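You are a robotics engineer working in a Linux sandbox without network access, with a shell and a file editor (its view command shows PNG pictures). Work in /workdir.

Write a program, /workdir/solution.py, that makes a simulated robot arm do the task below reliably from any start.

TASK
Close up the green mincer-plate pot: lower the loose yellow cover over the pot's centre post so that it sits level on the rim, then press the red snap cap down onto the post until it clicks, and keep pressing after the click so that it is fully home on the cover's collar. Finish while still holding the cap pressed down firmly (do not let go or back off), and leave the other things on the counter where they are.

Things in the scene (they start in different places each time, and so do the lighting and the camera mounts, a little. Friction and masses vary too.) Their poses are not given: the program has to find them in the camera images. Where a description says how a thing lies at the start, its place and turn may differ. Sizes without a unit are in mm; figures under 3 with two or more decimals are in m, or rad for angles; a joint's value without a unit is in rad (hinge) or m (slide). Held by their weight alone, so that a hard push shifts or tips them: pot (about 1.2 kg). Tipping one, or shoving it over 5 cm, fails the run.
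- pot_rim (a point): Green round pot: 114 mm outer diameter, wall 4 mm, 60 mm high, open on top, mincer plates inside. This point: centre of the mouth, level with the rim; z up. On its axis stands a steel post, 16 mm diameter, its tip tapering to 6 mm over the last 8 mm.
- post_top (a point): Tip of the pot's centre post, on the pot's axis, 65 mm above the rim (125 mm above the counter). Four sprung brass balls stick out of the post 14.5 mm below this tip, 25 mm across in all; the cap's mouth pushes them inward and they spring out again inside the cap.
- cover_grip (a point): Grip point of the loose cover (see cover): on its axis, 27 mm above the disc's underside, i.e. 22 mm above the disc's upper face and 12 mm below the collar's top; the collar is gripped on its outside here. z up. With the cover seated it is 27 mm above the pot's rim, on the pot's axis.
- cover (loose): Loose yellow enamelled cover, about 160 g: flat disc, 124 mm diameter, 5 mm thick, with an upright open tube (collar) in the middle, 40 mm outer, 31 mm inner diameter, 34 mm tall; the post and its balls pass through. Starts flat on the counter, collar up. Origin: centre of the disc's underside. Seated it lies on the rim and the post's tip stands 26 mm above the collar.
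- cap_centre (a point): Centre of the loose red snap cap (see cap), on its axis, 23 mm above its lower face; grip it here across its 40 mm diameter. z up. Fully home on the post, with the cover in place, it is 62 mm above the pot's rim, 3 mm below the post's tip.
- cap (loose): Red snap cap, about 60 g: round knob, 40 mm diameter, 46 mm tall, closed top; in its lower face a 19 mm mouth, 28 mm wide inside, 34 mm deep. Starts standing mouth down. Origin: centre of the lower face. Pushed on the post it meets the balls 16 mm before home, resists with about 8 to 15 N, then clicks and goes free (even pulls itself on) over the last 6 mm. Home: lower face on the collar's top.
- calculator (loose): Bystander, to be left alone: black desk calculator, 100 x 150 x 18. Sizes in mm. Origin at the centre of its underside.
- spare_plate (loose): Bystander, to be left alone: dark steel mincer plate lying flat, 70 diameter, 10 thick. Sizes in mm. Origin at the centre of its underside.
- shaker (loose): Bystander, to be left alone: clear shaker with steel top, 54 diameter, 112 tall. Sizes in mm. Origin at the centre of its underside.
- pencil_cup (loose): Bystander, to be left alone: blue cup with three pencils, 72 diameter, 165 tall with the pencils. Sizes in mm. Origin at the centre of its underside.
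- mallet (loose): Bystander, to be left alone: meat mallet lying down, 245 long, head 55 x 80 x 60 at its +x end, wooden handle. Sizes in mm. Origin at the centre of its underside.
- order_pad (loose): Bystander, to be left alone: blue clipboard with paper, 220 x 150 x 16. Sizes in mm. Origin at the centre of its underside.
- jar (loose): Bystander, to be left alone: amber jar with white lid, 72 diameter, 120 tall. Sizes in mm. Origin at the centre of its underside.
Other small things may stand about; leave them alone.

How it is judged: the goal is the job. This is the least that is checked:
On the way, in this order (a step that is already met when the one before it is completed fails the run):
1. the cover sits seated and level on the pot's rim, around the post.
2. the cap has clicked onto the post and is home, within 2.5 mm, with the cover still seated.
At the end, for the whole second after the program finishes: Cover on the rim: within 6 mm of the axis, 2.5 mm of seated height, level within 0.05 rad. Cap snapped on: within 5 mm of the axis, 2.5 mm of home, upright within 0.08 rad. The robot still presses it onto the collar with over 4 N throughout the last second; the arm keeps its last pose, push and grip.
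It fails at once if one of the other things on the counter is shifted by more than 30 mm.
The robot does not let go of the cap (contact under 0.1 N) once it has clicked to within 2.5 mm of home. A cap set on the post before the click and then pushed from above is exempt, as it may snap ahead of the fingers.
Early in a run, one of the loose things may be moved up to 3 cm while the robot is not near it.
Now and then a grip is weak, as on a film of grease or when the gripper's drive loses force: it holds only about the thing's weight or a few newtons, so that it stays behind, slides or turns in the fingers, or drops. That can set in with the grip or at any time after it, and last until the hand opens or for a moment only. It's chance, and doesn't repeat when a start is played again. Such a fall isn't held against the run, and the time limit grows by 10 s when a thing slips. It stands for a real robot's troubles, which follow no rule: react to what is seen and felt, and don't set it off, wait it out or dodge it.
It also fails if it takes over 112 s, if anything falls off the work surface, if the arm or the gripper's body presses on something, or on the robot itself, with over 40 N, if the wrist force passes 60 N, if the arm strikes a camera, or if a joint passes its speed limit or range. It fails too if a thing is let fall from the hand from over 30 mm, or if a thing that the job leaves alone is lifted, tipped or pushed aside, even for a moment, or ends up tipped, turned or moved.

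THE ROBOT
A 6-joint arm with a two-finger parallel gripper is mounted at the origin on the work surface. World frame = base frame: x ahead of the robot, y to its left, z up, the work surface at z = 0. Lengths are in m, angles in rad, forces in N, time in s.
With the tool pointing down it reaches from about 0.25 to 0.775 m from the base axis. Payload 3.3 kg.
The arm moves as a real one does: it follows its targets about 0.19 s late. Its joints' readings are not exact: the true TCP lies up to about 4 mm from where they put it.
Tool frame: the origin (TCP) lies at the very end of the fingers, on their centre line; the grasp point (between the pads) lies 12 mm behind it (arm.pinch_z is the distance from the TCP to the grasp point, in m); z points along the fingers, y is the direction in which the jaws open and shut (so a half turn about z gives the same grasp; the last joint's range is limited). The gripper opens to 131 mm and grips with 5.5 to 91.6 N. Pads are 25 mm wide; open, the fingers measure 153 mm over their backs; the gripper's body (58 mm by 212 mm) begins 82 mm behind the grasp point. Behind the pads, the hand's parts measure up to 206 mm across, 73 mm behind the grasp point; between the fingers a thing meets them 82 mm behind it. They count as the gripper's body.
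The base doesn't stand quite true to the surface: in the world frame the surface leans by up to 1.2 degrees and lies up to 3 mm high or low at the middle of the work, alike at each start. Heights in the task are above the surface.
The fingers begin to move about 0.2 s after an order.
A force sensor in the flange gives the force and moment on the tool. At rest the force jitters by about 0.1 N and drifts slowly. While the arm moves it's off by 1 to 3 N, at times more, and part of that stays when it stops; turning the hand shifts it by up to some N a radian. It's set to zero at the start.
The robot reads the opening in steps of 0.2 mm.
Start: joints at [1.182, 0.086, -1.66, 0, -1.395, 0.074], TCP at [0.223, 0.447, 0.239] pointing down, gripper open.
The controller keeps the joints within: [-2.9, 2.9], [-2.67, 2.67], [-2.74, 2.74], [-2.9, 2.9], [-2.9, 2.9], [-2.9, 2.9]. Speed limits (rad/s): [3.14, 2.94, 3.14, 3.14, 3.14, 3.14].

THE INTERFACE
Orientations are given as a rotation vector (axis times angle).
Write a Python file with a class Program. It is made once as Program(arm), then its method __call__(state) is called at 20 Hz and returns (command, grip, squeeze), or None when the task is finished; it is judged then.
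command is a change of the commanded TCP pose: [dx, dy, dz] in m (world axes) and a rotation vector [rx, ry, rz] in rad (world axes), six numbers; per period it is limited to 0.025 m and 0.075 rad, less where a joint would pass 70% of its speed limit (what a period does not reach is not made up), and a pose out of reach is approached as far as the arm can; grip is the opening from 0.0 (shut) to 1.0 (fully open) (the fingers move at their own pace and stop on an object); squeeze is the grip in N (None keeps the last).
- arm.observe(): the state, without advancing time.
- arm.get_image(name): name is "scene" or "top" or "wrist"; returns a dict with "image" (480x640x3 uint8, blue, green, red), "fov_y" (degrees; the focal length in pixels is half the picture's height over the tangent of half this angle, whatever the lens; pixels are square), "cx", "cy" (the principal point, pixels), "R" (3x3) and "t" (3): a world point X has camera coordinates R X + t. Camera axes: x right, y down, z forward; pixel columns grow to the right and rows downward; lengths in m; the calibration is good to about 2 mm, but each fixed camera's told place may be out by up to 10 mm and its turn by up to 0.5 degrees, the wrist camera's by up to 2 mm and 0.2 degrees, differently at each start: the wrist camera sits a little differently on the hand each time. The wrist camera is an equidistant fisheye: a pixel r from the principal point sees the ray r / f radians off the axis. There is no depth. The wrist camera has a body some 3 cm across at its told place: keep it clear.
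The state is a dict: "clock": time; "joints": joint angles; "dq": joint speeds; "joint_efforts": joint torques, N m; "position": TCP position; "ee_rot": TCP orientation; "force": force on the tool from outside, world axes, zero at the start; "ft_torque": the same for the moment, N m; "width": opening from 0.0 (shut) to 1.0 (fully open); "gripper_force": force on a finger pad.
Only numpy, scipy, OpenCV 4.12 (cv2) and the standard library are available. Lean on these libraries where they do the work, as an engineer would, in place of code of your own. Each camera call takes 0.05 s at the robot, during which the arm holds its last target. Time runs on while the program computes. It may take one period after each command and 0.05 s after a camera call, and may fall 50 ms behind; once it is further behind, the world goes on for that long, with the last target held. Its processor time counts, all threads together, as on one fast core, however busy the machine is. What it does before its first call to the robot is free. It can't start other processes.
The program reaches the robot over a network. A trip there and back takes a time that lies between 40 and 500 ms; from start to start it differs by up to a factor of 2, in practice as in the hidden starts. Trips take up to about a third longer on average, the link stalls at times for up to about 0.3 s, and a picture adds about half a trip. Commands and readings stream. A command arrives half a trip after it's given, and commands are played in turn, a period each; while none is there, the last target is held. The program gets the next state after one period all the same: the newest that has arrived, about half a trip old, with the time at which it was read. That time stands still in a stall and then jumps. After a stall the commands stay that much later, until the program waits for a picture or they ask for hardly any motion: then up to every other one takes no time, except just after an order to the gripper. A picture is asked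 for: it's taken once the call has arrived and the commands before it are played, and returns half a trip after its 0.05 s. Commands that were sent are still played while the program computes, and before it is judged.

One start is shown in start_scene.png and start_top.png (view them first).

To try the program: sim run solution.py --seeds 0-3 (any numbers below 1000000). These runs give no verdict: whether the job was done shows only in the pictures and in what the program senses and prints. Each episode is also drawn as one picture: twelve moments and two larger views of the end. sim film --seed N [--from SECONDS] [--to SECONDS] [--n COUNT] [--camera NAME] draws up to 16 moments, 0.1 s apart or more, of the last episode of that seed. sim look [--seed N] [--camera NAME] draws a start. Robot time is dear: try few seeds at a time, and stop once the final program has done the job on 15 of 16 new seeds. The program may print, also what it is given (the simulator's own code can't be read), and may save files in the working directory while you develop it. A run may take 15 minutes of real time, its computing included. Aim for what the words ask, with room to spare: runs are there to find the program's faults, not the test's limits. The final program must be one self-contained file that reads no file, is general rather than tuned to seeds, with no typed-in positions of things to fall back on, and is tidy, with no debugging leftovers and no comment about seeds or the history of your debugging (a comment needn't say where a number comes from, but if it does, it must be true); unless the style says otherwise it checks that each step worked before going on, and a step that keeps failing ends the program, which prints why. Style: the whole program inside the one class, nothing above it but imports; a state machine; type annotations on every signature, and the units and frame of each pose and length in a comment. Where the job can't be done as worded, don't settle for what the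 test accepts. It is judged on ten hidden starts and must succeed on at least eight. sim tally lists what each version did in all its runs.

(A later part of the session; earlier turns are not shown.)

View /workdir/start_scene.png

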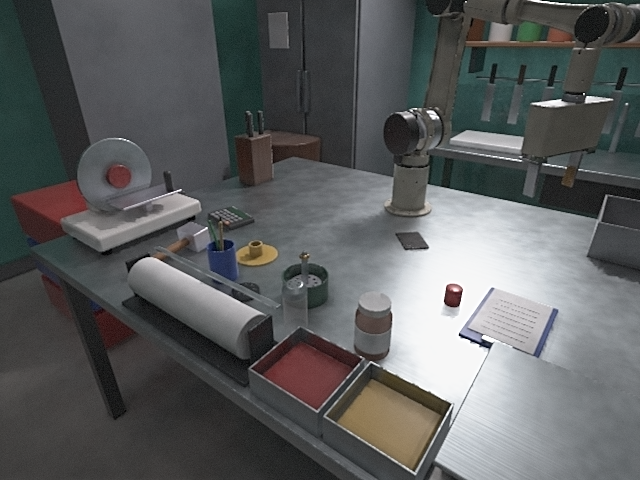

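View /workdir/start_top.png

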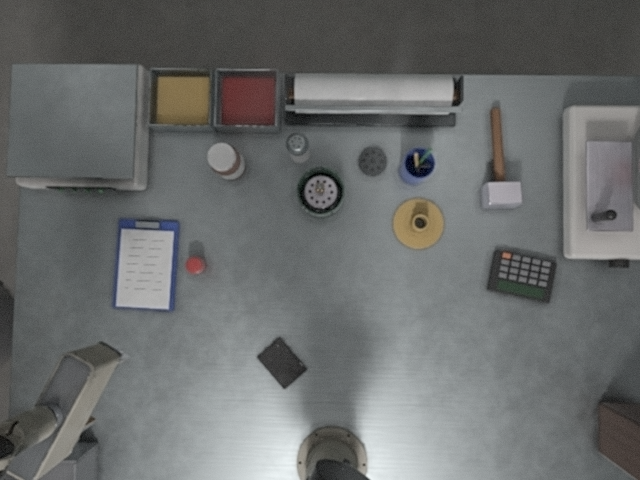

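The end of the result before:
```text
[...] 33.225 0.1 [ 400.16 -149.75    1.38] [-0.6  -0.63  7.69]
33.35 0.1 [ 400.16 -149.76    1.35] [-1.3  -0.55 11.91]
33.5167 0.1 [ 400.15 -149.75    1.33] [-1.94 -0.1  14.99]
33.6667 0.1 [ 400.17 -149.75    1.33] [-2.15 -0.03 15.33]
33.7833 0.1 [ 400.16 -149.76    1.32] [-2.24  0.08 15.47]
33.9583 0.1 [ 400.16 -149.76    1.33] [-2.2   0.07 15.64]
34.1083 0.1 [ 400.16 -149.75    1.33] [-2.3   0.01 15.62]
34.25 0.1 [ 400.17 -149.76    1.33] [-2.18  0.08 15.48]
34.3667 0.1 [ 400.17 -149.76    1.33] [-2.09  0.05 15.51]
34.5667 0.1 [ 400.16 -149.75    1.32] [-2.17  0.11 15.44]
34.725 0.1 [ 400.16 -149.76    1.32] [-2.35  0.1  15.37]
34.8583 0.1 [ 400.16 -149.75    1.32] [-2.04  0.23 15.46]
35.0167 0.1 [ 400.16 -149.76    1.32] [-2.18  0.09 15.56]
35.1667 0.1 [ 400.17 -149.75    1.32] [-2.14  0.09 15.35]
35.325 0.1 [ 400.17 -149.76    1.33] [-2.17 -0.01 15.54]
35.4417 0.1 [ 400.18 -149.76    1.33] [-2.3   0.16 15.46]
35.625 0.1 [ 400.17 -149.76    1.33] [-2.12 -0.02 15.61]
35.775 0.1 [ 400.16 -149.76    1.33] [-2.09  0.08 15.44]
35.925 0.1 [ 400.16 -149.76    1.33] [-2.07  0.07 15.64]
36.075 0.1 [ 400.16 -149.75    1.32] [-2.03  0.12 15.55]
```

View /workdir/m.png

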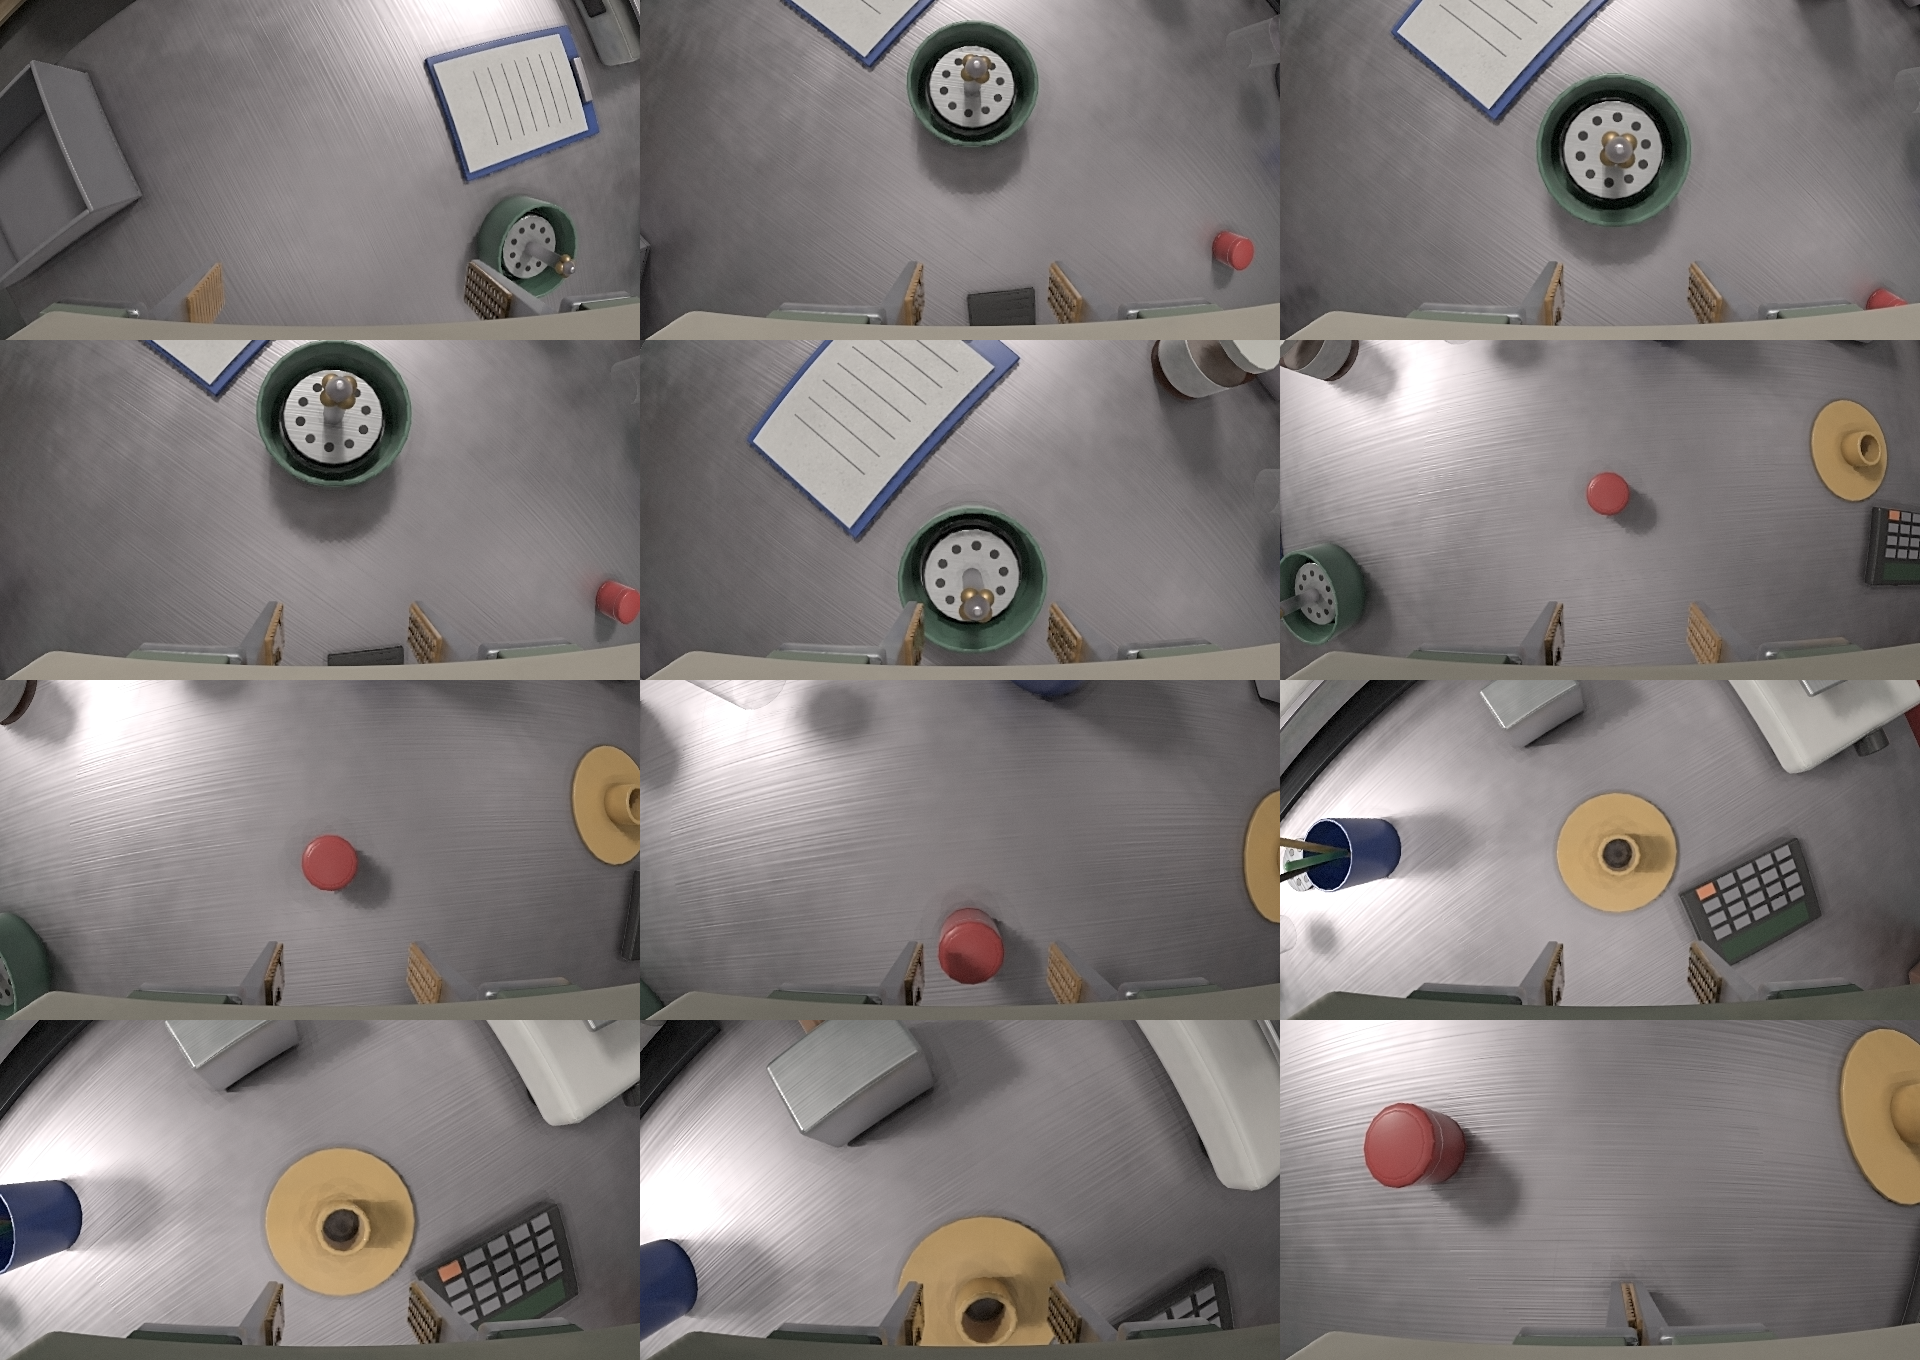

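```bash
cd /workdir; cat > dev/fit0.py <<'E'
import pickle,glob,cv2,numpy as np
from scipy.optimize import least_squares
np.set_printoptions(precision=2,suppress=True,linewidth=200)
V,L=pickle.load(open(sorted(glob.glob('data/p1*'))[-1],'rb'))
q=np.array([s['joints'] for s,_,_ in L]);p=np.array([s['position'] for s,_,_ in L])
r=p[:,0]*np.cos(q[:,0])+p[:,1]*np.sin(q[:,0]);Z=r+1j*p[:,2]
for s2 in(1,-1):
  for s3 in(1,-1):
    A=np.c_[np.ones(len(q)),np.exp(1j*s2*q[:,1]),np.exp(1j*(s2*q[:,1]+s3*q[:,2]))];c=np.linalg.lstsq(A,Z,rcond=None)[0];print(s2,s3,c[0],abs(c[1:])*1e3,abs(A@c-Z).max())
F=lambda v:240/np.tan(np.radians(v['fov_y'])/2)
def proj(v,P):
    c=P@v['R'].T+v['t'];n=np.linalg.norm(c[...,:2],axis=-1,keepdims=True)
    return c[...,:2]/n*np.arctan2(n,c[...,2:])*F(v)+[v['cx'],v['cy']]
def rays(v,px):
    d=(px-[v['cx'],v['cy']])/F(v);a=np.linalg.norm(d,axis=1,keepdims=True)
    return np.c_[d*np.sinc(a/np.pi),np.cos(a)]@v['R']
S={'cover':(.062,.005,[-1,.5,.5]),'pot':(.057,.06,[-.2,1,-.8]),'cap':(.02,.044,[.3,-1.3,1])}
P={'cover':[0.544,-0.354,0],'pot':[.422,.31,0],'cap':[.486,-.052,0]}
def edges(v,n,c,reach,mode):
    R,H,w=S[n];t=np.linspace(0,2*np.pi,90,endpoint=False);u=np.c_[np.cos(t),np.sin(t),0*t]
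    px=proj(v,np.r_[c+R*u,c+R*u+[0,0,H]]);h=cv2.convexHull(px.astype(np.float32))[:,0];h=np.r_[h,h[:1]]
    s=np.r_[0,np.cumsum(np.linalg.norm(np.diff(h,axis=0),axis=1))];k=np.linspace(0,s[-1],120,endpoint=False)
    o=np.c_[np.interp(k,s,h[:,0]),np.interp(k,s,h[:,1])];T=np.roll(o,-1,0)-np.roll(o,1,0);N=np.c_[T[:,1],-T[:,0]];N/=np.linalg.norm(N,axis=1,keepdims=True)
    d=np.arange(-reach,reach+.1,.25);G=o[:,None]+d[None,:,None]*N[:,None]
    pr=cv2.remap(v['image'].astype(np.float32),G.astype(np.float32),None,cv2.INTER_LINEAR)
    from scipy.ndimage import gaussian_filter1d as gf
    g=gf(pr,3,axis=1,order=1,mode='nearest')*4;ch=-g@np.array(w);i=ch.argmax(1)
    if mode: i=(np.linalg.norm(g,axis=2)*(abs(d[None]-d[i][:,None])<=1.5)).argmax(1)
    ok=ch.max(1)>.4*np.median(ch.max(1))
    return G[np.arange(120),i][ok],np.median(ch.max(1))
def resid(c,v,n,e):
    R,H,_=S[n];C=-v['R'].T@v['t']-c;d=rays(v,e);d=d/d[:,2:];a=C[:2]-C[2]*d[:,:2];b=d[:,:2]
    z=np.clip(-(a*b).sum(1)/(b*b).sum(1),0,H);return np.linalg.norm(a+z[:,None]*b,axis=1)-R
for mode in(0,1):
 O=[]
 for n,_,v,s in V[2:-1]:
    c=np.array(P[n],float)
    for reach in(16,8,4):
        e,m=edges(v,n,c,reach,mode);f=least_squares(resid,c,args=(v,n,e),loss='cauchy',f_scale=.0005,x_scale=.001);c=f.x
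    print(mode,n,c*1e3,len(e),(abs(f.fun)<.0007).sum(),m)
    x,y=e.mean(0).astype(int);im=cv2.resize(cv2.getRectSubPix(v['image'],(181,181),(float(x),float(y))),None,fx=2,fy=2)
    for a in e:cv2.circle(im,tuple(((a-[x,y]+90.5)*2).astype(int)),0,(255,255,0))
    O.append(im)
cv2.imwrite('m.png',np.vstack([np.hstack(O[:5]),np.hstack(O[5:])]))
E
python3 dev/fit0.py
```

View /workdir/m.png

```text
1 1 (0.977441322367411+0.3672289246975396j) [842.67 426.36] 0.05820376011096101
1 -1 (0.9228934324431585+0.26279312088072004j) [382.85 428.06] 0.051727165121584
-1 1 (0.0002766217723432302-0.06832175911019739j) [390.71 472.12] 0.002608801428726387
-1 -1 (0.06110827466448473+0.03994156750951594j) [837.58 467.76] 0.07996195331075975
0 pot [419.63 310.59   2.32] 120 118 4.172050666809084
0 pot [419.5  311.06   2.98] 120 120 4.514293003082277
0 pot [419.98 310.76   2.13] 120 117 4.378887939453127
0 pot [418.87 311.23   3.48] 112 93 4.447776412963868
0 cap [481.82 -45.82  -8.43] 120 120 12.68045129776001
0 cap [481.66 -45.74  -6.24] 120 120 12.564158916473389
0 cap [480.2  -45.22  -5.32] 114 108 7.557059192657475
0 cover [ 520.04 -343.44   -3.52] 120 120 11.652050971984863
0 cover [ 520.38 -343.56   -2.66] 120 120 11.575679898262024
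0 cover [ 516.88 -342.67  -52.91] 86 33 3.5772483348846436
1 pot [419.89 310.81   1.57] 120 94 4.173209953308108
1 pot [419.77 311.22   2.16] 120 102 4.531052446365358
1 pot [420.3  311.1    1.73] 120 95 4.3703779220581085
1 pot [419.09 311.26   2.4 ] 112 83 4.456220722198488
1 cap [482.14 -45.41 -13.29] 120 77 12.632305948436262
1 cap [481.21 -45.49  -9.12] 120 92 12.5304660320282
1 cap [480.36 -45.37  -4.2 ] 114 98 7.544133722782134
1 cover [ 520.11 -343.36   -4.89] 120 120 11.701672405004501
1 cover [ 520.36 -343.49   -3.39] 120 120 11.559604346752167
1 cover [ 518.63 -342.27  -33.64] 88 35 4.844250865280628
```

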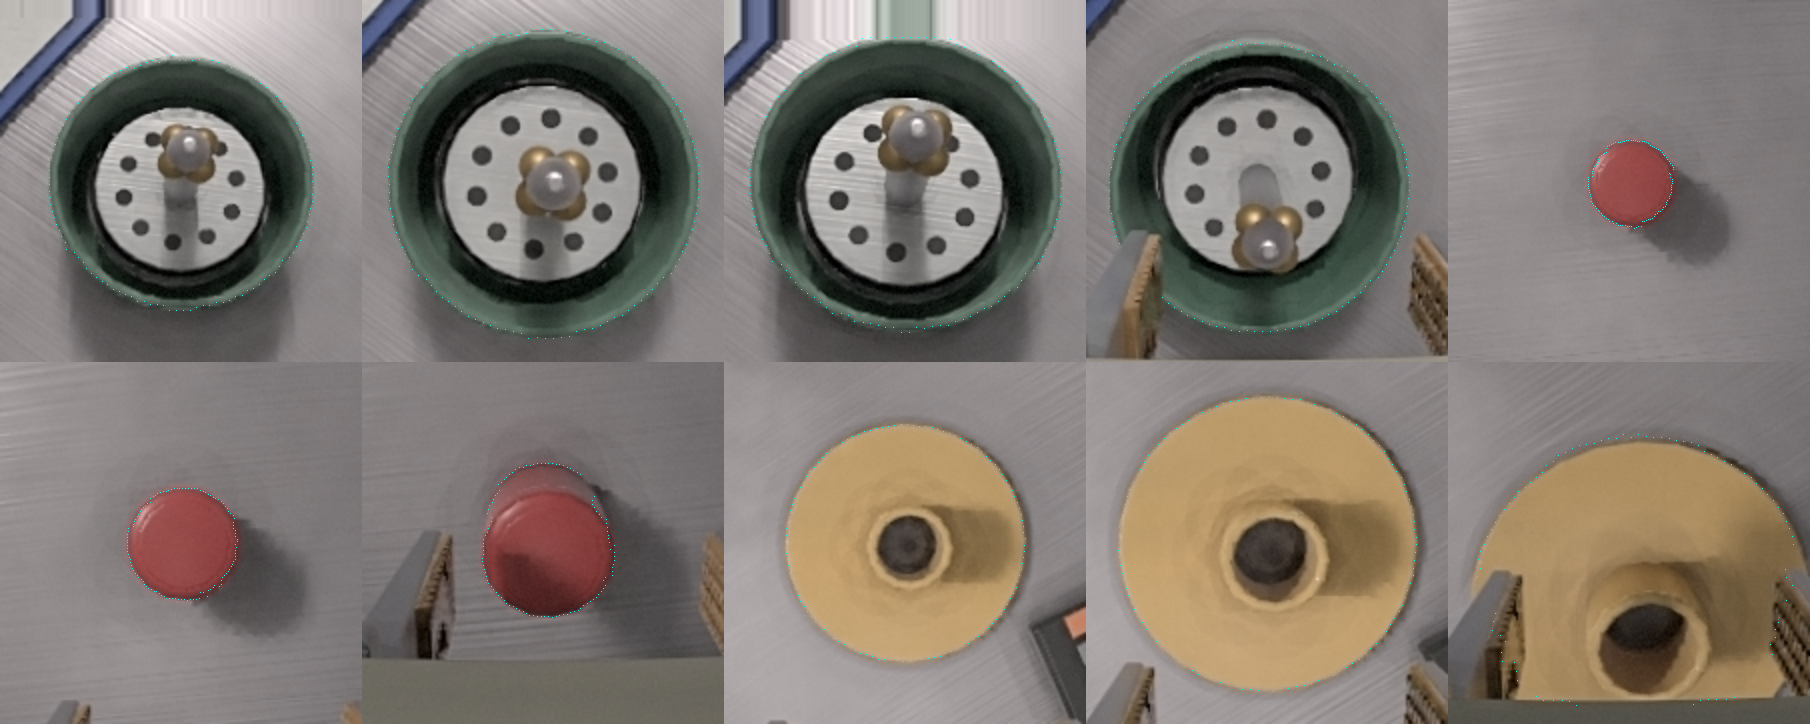

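```bash
cd /workdir; cat > solution.py <<'E'
from collections import Counter
from collections.abc import Generator
from typing import Any, NamedTuple

import cv2
import numpy as np
from scipy.ndimage import gaussian_filter1d
from scipy.optimize import least_squares
from scipy.spatial.transform import Rotation


class Program:
    """Seats the cover on the pot, then presses the snap cap home."""

    class Shape(NamedTuple):
        radius: float
        height: float
        ring_radius: float
        ring_height: float

    class Stance(NamedTuple):
        yaw: float
        pitch: float
        height: float

    View = dict[str, Any]
    Motion = Generator[np.ndarray, None, Any]
    State = Generator[np.ndarray, None, str]

    SHAPES = {
        "cover": Shape(0.062, 0.039, 0.0618, 0.005),
        "pot": Shape(0.057, 0.060, 0.057, 0.060),
        "cap": Shape(0.020, 0.046, 0.0196, 0.044),
        "cup": Shape(0.038, 0.165, 0.035, 0.095),
        "jar": Shape(0.036, 0.120, 0.034, 0.120),
        "shaker": Shape(0.027, 0.112, 0.020, 0.105),
    }
    TINT = {"cover": (-1.0, 0.5, 0.5), "pot": (-0.2, 1.0, -0.8), "cap": (0.3, -1.3, 1.0)}
    POST_TIP = 0.125
    COLLAR_TOP = 0.099
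    PERIOD = 0.05
    STROKE = 0.131
    OPEN = 0.060
    TRAVEL_Z = 0.215
    UP = np.array([0.0, 0.0, 1.0])

    def __init__(self, arm: Any) -> None:
        self.arm = arm
        self.state = arm.observe()
        self.target = np.array(self.state["position"])
        self.turn = Rotation.from_rotvec(self.state["ee_rot"])
        self.opening = self.OPEN
        self.squeeze = 20.0
        self.places = {}
        self.part = "cover"
        self.machine = self.run()

    def __call__(self, state):
        self.state = state
        command = next(self.machine, None)
        if command is None:
            return None
        self.target = self.target + command[:3]
        self.turn = Rotation.from_rotvec(command[3:]) * self.turn
        return command, self.opening / self.STROKE, self.squeeze

    def run(self):
        name = "survey"
        while name != "done":
            print(name, self.state["clock"])
            name = yield from getattr(self, name)()

    def survey(self):
        view = self.picture("top")
        for name in self.SHAPES:
            place = self.spot(view, name, np.array([0.52, 0, 0]), (0.32, 0.56), list(self.places))
            if place is not None:
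                self.places[name] = place
        print(self.places)
        yield from self.wait(self.PERIOD)
        return "locate"

    def locate(self):
        part = self.part
        self.stance = self.choose_stance(part, self.places[part], {"cover": (0.013, 0.022), "cap": (0.018, 0.028)}[part])
        print(self.stance)
        yield from self.move(np.r_[self.target[:2], self.TRAVEL_Z])
        yield from self.move(self.viewpoint(self.places[part], self.stance.yaw, 0.06, self.TRAVEL_Z), self.hand_turn(self.stance.yaw, 0))
        yield from self.settle()
        view = self.picture("wrist")
        place = self.spot(view, part, self.places[part], (0.07, 0.07))
        place, q = self.fit(view, part, place); print(place, q)
        turn = self.hand_turn(*self.stance[:2])
        yield from self.move(place + 0.10 * self.UP, turn)
        yield from self.settle()
        place, q = self.fit(self.picture("wrist"), part, place); print(place, q)
        self.places[part] = place
        yield from self.move(place + self.stance.height * self.UP, speed=0.15)
        yield from self.settle()
        self.opening, self.squeeze = 0, {"cover": 20, "cap": 60}[part]
        yield from self.wait(1.0)
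        print(self.fit(self.picture("wrist"), part, place), self.state["width"] * 131, self.state["gripper_force"], self.state["force"])
        yield from self.move(self.target + 0.015 * self.UP)
        yield from self.settle()
        p, q = self.fit(self.picture("wrist"), part, self.target - self.stance.height * self.UP)
        print("held", self.turn.inv().apply(p - self.target), q)
        yield from self.move(np.r_[self.target[:2], self.TRAVEL_Z])
        return "place_" + part

    def place_cover(self):
        self.pot_yaw = self.choose_stance("pot", self.places["pot"], (0.073,), (self.stance.pitch,)).yaw
        yield from self.move(self.viewpoint(self.places["pot"], self.pot_yaw, 0.125, self.TRAVEL_Z), self.hand_turn(self.pot_yaw, self.stance.pitch))
        yield from self.settle()
        view = self.picture("wrist")
        pot = self.spot(view, "pot", self.places["pot"], (0.07, 0.07))
        pot, q = self.fit(view, "pot", pot); print(pot, q)
        self.places["pot"] = pot
        yield from self.move(pot + (0.14 + self.stance.height) * self.UP)
        yield from self.settle()
        p, q = self.fit(self.picture("wrist"), "cover", self.target - self.stance.height * self.UP)
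        print("held", self.turn.inv().apply(p - self.target), q)
        seat = pot + 0.06 * self.UP + self.target - p
        yield from self.move(seat + 0.07 * self.UP)
        yield from self.move(seat + 0.006 * self.UP, speed=0.04)
        yield from self.settle()
        f0 = self.state["force"]
        while self.state["force"][2] - f0[2] < 4 and self.target[2] > seat[2] - 0.008:
            lead = self.state["position"][2] - self.target[2]
            yield np.r_[0, 0, -np.clip(0.0014 - lead, 0, 0.00015), 0, 0, 0]
        print("seat", seat, self.state["position"])
        self.opening = self.OPEN
        yield from self.wait(0.8)
        yield from self.move(np.r_[self.target[:2], 0.15])
        yield from self.move(self.viewpoint(pot, self.pot_yaw, 0.069, 0.15))
        yield from self.settle()
        print(self.fit(self.picture("wrist"), "cover", pot + 0.06 * self.UP))
        self.places["cover"] = pot + 0.06 * self.UP
        self.part = "cap"
        return "locate"

    def place_cap(self):
        pot = self.places["pot"]
        yield from self.move(np.r_[pot[:2], self.TRAVEL_Z], self.hand_turn(self.pot_yaw, self.stance.pitch))
        yield from self.move(pot + (0.135 + self.stance.height) * self.UP)
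        yield from self.settle()
        p, q = self.fit(self.picture("wrist"), "cap", self.target - self.stance.height * self.UP)
        print("held", self.turn.inv().apply(p - self.target), q)
        home = pot + (0.099 + self.stance.height) * self.UP
        yield from self.move(home + 0.027 * self.UP)
        yield from self.settle()
        f0 = self.state["force"]
        while self.state["force"][2] - f0[2] < 20 and self.target[2] > home[2] - 0.008:
            lead = self.state["position"][2] - self.target[2]
            yield np.r_[0, 0, -np.clip(0.0016 - lead, 0, 0.0002), 0, 0, 0]
            if self.state["clock"] > 80: break
        print("home", home, self.state["position"])
        yield from self.wait(3)
        self.picture("wrist")
        return "done"

    # ---- motion

    def wait(self, seconds):
        for _ in range(round(seconds / self.PERIOD)):
            yield np.zeros(6)

    def move(self, goal, turn=None, speed=0.3):
        shift = goal - self.target
        spin = np.zeros(3) if turn is None else (turn * self.turn.inv()).as_rotvec()
        distance, angle = np.linalg.norm(shift), np.linalg.norm(spin)
        seconds = max(np.pi / 2 * distance / speed, np.pi / 2 * angle / 1.2, 2.2 * np.sqrt(distance))
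        phase = np.linspace(0, np.pi, int(seconds / self.PERIOD) + 2)
        for share in -np.diff(np.cos(phase)) / 2:
            yield share * np.r_[shift, spin]

    def settle(self):
        yield from self.wait(0.35)
        for _ in range(30):
            if np.linalg.norm(self.state["position"] - self.target) < 0.001 and np.abs(self.state["dq"]).max() < 0.006:
                break
            yield np.zeros(6)
        self.target = np.array(self.state["position"])
        self.turn = Rotation.from_rotvec(self.state["ee_rot"])

    @staticmethod
    def hand_turn(yaw, pitch):
        return Rotation.from_euler("xyz", [np.pi, pitch, yaw])

    @staticmethod
    def viewpoint(place, yaw, back, z):
        return np.array([place[0] - back * np.cos(yaw), place[1] - back * np.sin(yaw), z])

    def choose_stance(self, name, place, heights, pitches=(0.0, -0.2, 0.2)):
        points = np.vstack([
            self.circle(other + z * self.UP, self.SHAPES[key].radius, 20)
            for key, other in self.places.items() if key not in (name, self.part)
            for z in np.linspace(0, self.SHAPES[key].height, 6)] + [self.circle(self.places["pot"] + self.POST_TIP * self.UP, 0.012, 20)] * (name != "pot"))
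        boxes = np.array([[0.015, 0.047, 0.0], [0.029, 0.075, 0.084], [0.029, 0.106, 0.093], [0.085, 0.030, 0.165]])
        bearing = np.arctan2(place[1], place[0])

        def merit(stance):
            local = self.hand_turn(stance.yaw, stance.pitch).inv().apply(points - place - stance.height * self.UP)
            excess = np.c_[np.abs(local[:, :2]), local[:, 2]][:, None] - boxes * [1, 1, -1]
            gap = (np.linalg.norm(np.maximum(excess, 0), axis=2) + np.minimum(excess.max(axis=2), 0)).min()
            return min(gap, 0.02) + 0.1 * min(gap, 0.05) - 0.001 * abs(stance.yaw - bearing) - 0.04 * abs(stance.pitch) - 0.4 * stance.height

        return max((self.Stance(bearing + swing, pitch, height) for swing in np.linspace(-1.6, 1.6, 33) for pitch in pitches for height in heights), key=merit)

    # ---- vision

    def picture(self, camera):
        view = dict(self.arm.get_image(camera))
        view["image"] = view["image"].astype(np.float32)
        view["focal"] = view["image"].shape[0] / 2 / np.tan(np.radians(view["fov_y"]) / 2)
        view["centre"] = np.array([view["cx"], view["cy"]])
        view["eye"] = -view["R"].T @ view["t"]
        view["fisheye"] = camera == "wrist"
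        self.state = view["state"] = self.arm.observe()
        return view

    @staticmethod
    def project(view, points):
        local = points @ view["R"].T + view["t"]
        off = np.linalg.norm(local[..., :2], axis=-1, keepdims=True) + 1e-12
        scale = np.arctan2(off, local[..., 2:]) / off if view["fisheye"] else 1 / local[..., 2:]
        return (local[..., :2] * scale * view["focal"] + view["centre"]).astype(np.float32)

    @staticmethod
    def rays(view, pixels):
        offset = (pixels - view["centre"]) / view["focal"]
        angle = np.linalg.norm(offset, axis=1, keepdims=True)
        return np.c_[offset * np.sinc(angle / np.pi), np.cos(angle)] @ view["R"]

    @staticmethod
    def circle(centre, radius, count):
        angle = np.linspace(0, 2 * np.pi, count, endpoint=False)
        return centre + radius * np.c_[np.cos(angle), np.sin(angle), np.zeros(count)]

    @staticmethod
    def ring_score(image, radius):
        smooth = cv2.GaussianBlur(np.log(image + 20), (0, 0), 0.8)
        gx, gy = cv2.Sobel(smooth, -1, 1, 0) / 8, cv2.Sobel(smooth, -1, 0, 1) / 8
        energy = (gx * gx + gy * gy).mean(axis=2) + 0.02 ** 2
        size = int(radius + 3)
        y, x = np.mgrid[-size:size + 1, -size:size + 1]
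        ring = np.exp(-0.5 * ((np.hypot(x, y) - radius) / 0.8) ** 2)
        kernel = ring / ring.sum() * np.exp(2j * np.arctan2(y, x))
        return (cv2.filter2D((gx * gx - gy * gy).mean(axis=2) / energy, -1, kernel.real)
                + cv2.filter2D((2 * gx * gy).mean(axis=2) / energy, -1, kernel.imag))

    def spot(self, view, name, around, reach, taken=()):
        shape, cell = self.SHAPES[name], 0.002
        x, y = np.meshgrid(*(np.arange(-r - shape.radius, r + shape.radius, cell) for r in reach))
        grid = around + np.dstack([x, y, np.zeros_like(x)])
        image = cv2.remap(view["image"], self.project(view, grid + shape.ring_height * self.UP), None, cv2.INTER_LINEAR)
        blue, green, red = cv2.split(cv2.blur(image, (int(1.3 * shape.ring_radius / cell),) * 2))
        allowed = {
            "cover": (green - blue > 12) & (red - blue > 20),
            "pot": np.abs(red - blue) < 15,
            "cap": (red - green > 25) & (red - green > 2 * (green - blue)),
            "cup": blue - red > 5,
            "jar": (green > 105) & (np.abs(red - blue) < 25),
            "shaker": np.abs(red - blue) < 20,
        }[name]
        for other in taken:
            allowed &= np.linalg.norm(grid[..., :2] - self.places[other][:2], axis=2) > self.SHAPES[other].radius + 0.01
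        score = self.ring_score(image, shape.ring_radius / cell) * allowed
        _, best, _, (column, row) = cv2.minMaxLoc(score)
        self.last_score = best
        return grid[row, column] if best > 0.4 else None

    def hidden(self, view, rays):
        state = view["state"]
        to_tool = Rotation.from_rotvec(state["ee_rot"]).inv()
        eye, rays = to_tool.apply(view["eye"] - state["position"]), to_tool.apply(rays)
        depth = np.linspace(-0.094, 0.001, 12)[:, None, None]
        x, y, _ = np.moveaxis(eye + (depth - eye[2]) * rays / rays[:, 2:], 2, 0)
        beyond_pad = np.abs(y) - state["width"] * self.STROKE / 2
        fingers = ((np.abs(x) < 0.016) & (beyond_pad > -0.002) & (beyond_pad < 0.018)).any(axis=0)
        return fingers | (rays[:, 0] / rays[:, 2] < -0.49)

    def outline(self, view, name, place, reach):
        shape = self.SHAPES[name]
        base = self.circle(place, shape.ring_radius, 90)
        hull = cv2.convexHull(self.project(view, np.r_[base, base + shape.ring_height * self.UP]))[:, 0]
        hull = np.r_[hull, hull[:1]]
        arc = np.r_[0, np.cumsum(np.linalg.norm(np.diff(hull, axis=0), axis=1))]
        even = np.linspace(0, arc[-1], 120, endpoint=False)
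        points = np.column_stack([np.interp(even, arc, axis) for axis in hull.T])
        normals = (np.roll(points, -1, axis=0) - np.roll(points, 1, axis=0))[:, ::-1] * [1, -1]
        normals /= np.linalg.norm(normals, axis=1, keepdims=True)
        lines = points[:, None] + np.arange(-reach, reach + 0.1, 0.25)[:, None] * normals[:, None]
        tint = cv2.remap(view["image"], lines.astype(np.float32), None, cv2.INTER_LINEAR, borderMode=cv2.BORDER_REPLICATE) @ self.TINT[name]
        fall = -4 * gaussian_filter1d(tint, 3, axis=1, order=1, mode="nearest")
        rays = self.rays(view, lines[np.arange(len(lines)), fall.argmax(axis=1)])
        return rays[(fall.max(axis=1) > 1.5) & ~self.hidden(view, rays) & ~self.hidden(view, self.rays(view, points))]

    def fit(self, view, name, place):
        shape = self.SHAPES[name]

        def miss(origin, rays):
            eye, slope = view["eye"] - origin, rays[:, :2] / rays[:, 2:]
            foot = eye[:2] - eye[2] * slope
            z = np.clip(-(foot * slope).sum(axis=1) / (slope * slope).sum(axis=1), 0, shape.ring_height)
            return np.linalg.norm(foot + z[:, None] * slope, axis=1) - shape.ring_radius

        for reach in (12, 7, 4):
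            rays = self.outline(view, name, place, reach)
            result = least_squares(miss, place, args=(rays,), loss="cauchy", f_scale=0.0005, x_scale=0.001)
            place = result.x
        return place, (int((np.abs(result.fun) < 0.0007).sum()), len(rays))
E
cat > dev/wrap.py <<'E'


import pickle as _pk, time as _t, os as _os
np.set_printoptions(precision=4, suppress=True, linewidth=200)
_Base = Program
class Program(_Base):
    def __init__(self, arm):
        self._v = []; self._l = []; self._id = _t.time_ns() // 1000 % 10**10; self._n = 0
        print("LOG", self._id)
        super().__init__(arm)
    def picture(self, camera):
        v = super().picture(camera)
        with open(f"data/{self._id}.v", "ab") as f: _pk.dump(dict(v, image=v["image"].astype(np.uint8), part=self.part, places=dict(self.places)), f)
        return v
    def __call__(self, st):
        out = super().__call__(st)
        with open(f"data/{self._id}.l", "ab") as f: f.write(np.r_[st["clock"], st["position"], self.target, st["force"], st["width"], st["gripper_force"], st["ft_torque"]].tobytes())
        return out
E
cat > dev/go.sh <<'E'
cd /workdir; cat solution.py dev/wrap.py $2 > dev/logged.py; sim run dev/logged.py --seeds $1
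E
cat > dev/lib.py <<'E'
import pickle,numpy as np,cv2,sys
sys.path.insert(0,'/workdir')
np.set_printoptions(precision=2,suppress=True,linewidth=200)
def views(i):
    V=[]
    with open(f'/workdir/data/{i}.v','rb') as f:
        while f.peek(1): V.append(pickle.load(f))
    return V
def log(i): return np.fromfile(f'/workdir/data/{i}.l').reshape(-1,15)
def grid(I,n,f='/workdir/m.png'):
    I=list(I)
    while len(I)%n:I.append(I[0]*0)
    cv2.imwrite(f,np.vstack([np.hstack(I[k:k+n]) for k in range(0,len(I),n)]))
def dump(i,a,b,k=3):
    L=log(i)
    for r in L[(L[:,0]>=a)&(L[:,0]<=b)][::k]: print(f'{r[0]:.2f}',r[1:4]*1e3,(r[4:7]-r[1:4])*1e3,r[7:10],f'{r[10]*131:.1f} {r[11]:.1f}')
if __name__=='__main__':
    if len(sys.argv)==2: grid([v['image'][:340] for v in views(sys.argv[1])],3)
    else: dump(sys.argv[1],*map(float,sys.argv[2:4]),int(sys.argv[4]))
E
bash dev/go.sh 0-1
```

```text
seed 0: ran (84.88 s, 0.45 s of it while the program computed)
  peaks (forces smoothed over 0.04 s; joint_speed as a share of its limit): {'wrist_N': 13.89, 'joint_speed': 0.21}
  printed:
    LOG 8315790191
    survey 0.0
    {'cover': array([0.656, 0.16 , 0.   ]), 'pot': array([ 0.465, -0.301,  0.   ]), 'cap': array([ 0.458, -0.026,  0.   ]), 'cup': array([ 0.698, -0.128,  0.   ]), 'jar': array([0.75 , 0.342, 0.   ]), 'shaker': array([0.759, 0.071, 0.   ])}
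    locate 0.8
    Stance(yaw=np.float64(-0.06076840003633879), pitch=0.0, height=0.013)
    [0.6524 0.1691 0.0009] (120, 120)
    [0.6527 0.1694 0.002 ] (96, 96)
    (array([0.6534, 0.1676, 0.002 ]), (74, 74)) 39.1661838694923 19.99758590564852 [ 5.8673 -6.2995  0.1146]
    held [0.0009 0.0015 0.0123] (74, 74)
    place_cover 12.8667
    [ 0.4563 -0.3015 -0.0019] (118, 120)
    held [0.0007 0.0017 0.0127] (74, 75)
    seat [ 0.4567 -0.2998  0.0708] [ 0.4567 -0.3     0.0709]
    (array([ 0.4564, -0.302 ,  0.0575]), (120, 120))
    locate 28.3667
    Stance(yaw=np.float64(-0.05670769449918675), pitch=0.0, height=0.018)
    [ 0.4476 -0.0314 -0.0029] (119, 120)
    [ 0.4478 -0.031  -0.001 ] (106, 120)
    (array([ 0.4479, -0.033 , -0.0009]), (39, 40)) 39.3509300198201 59.99098005634551 [ 5.9331 -5.6565  0.3512]
    held [-0.0004  0.0019  0.019 ] (42, 42)
    place_cap 40.325
    held [-0.0009  0.0019  0.0204] (43, 44)
    home [ 0.4563 -0.3015  0.1151] [ 0.457  -0.302   0.1294]
seed 1: ran (84.68 s, 0.45 s of it while the program computed)
  peaks (forces smoothed over 0.04 s; joint_speed as a share of its limit): {'wrist_N': 11.31, 'joint_speed': 0.24}
  printed:
    LOG 8315790271
    survey 0.0
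    {'cover': array([ 0.562, -0.184,  0.   ]), 'pot': array([0.577, 0.325, 0.   ]), 'cap': array([ 0.586, -0.024,  0.   ]), 'cup': array([ 0.75 , -0.118,  0.   ]), 'jar': array([0.706, 0.266, 0.   ]), 'shaker': array([0.687, 0.161, 0.   ])}
    locate 0.6833
    Stance(yaw=np.float64(-0.31640301178749086), pitch=0.0, height=0.013)
    [ 0.5569 -0.2153 -0.002 ] (120, 120)
    [ 0.5577 -0.2149 -0.001 ] (96, 96)
    (array([ 0.5583, -0.2149, -0.0009]), (74, 74)) 39.53567617014789 19.997583963074526 [-6.8881  0.9314  0.7469]
    held [ 0.0007 -0.0003  0.0124] (74, 75)
    place_cover 12.65
    [0.5788 0.3088 0.0015] (115, 120)
    held [ 0.0007 -0.0002  0.0129] (72, 74)
    seat [0.5782 0.3083 0.0743] [0.5788 0.3084 0.0755]
    (array([0.5795, 0.3085, 0.0621]), (120, 120))
    locate 26.4917
    Stance(yaw=np.float64(-0.04093275525414558), pitch=0.0, height=0.018)
    [ 0.5895 -0.0376 -0.003 ] (120, 120)
    [ 0.5895 -0.0368 -0.0014] (105, 120)
    (array([ 0.591 , -0.0367,  0.0041]), (33, 33)) 39.3509300198201 59.983484121870795 [-6.0613 -0.4621  0.779 ]
    held [ 0.0014 -0.0003  0.0134] (34, 35)
    place_cap 38.0583
    held [ 0.0007 -0.0002  0.0163] (34, 36)
    home [0.5788 0.3088 0.1185] [0.5788 0.3092 0.1326]
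seed 0 drawn, picture: /workdir/pics/film_4_0.png
seed 1 drawn, picture: /workdir/pics/film_4_1.png
2 run
```

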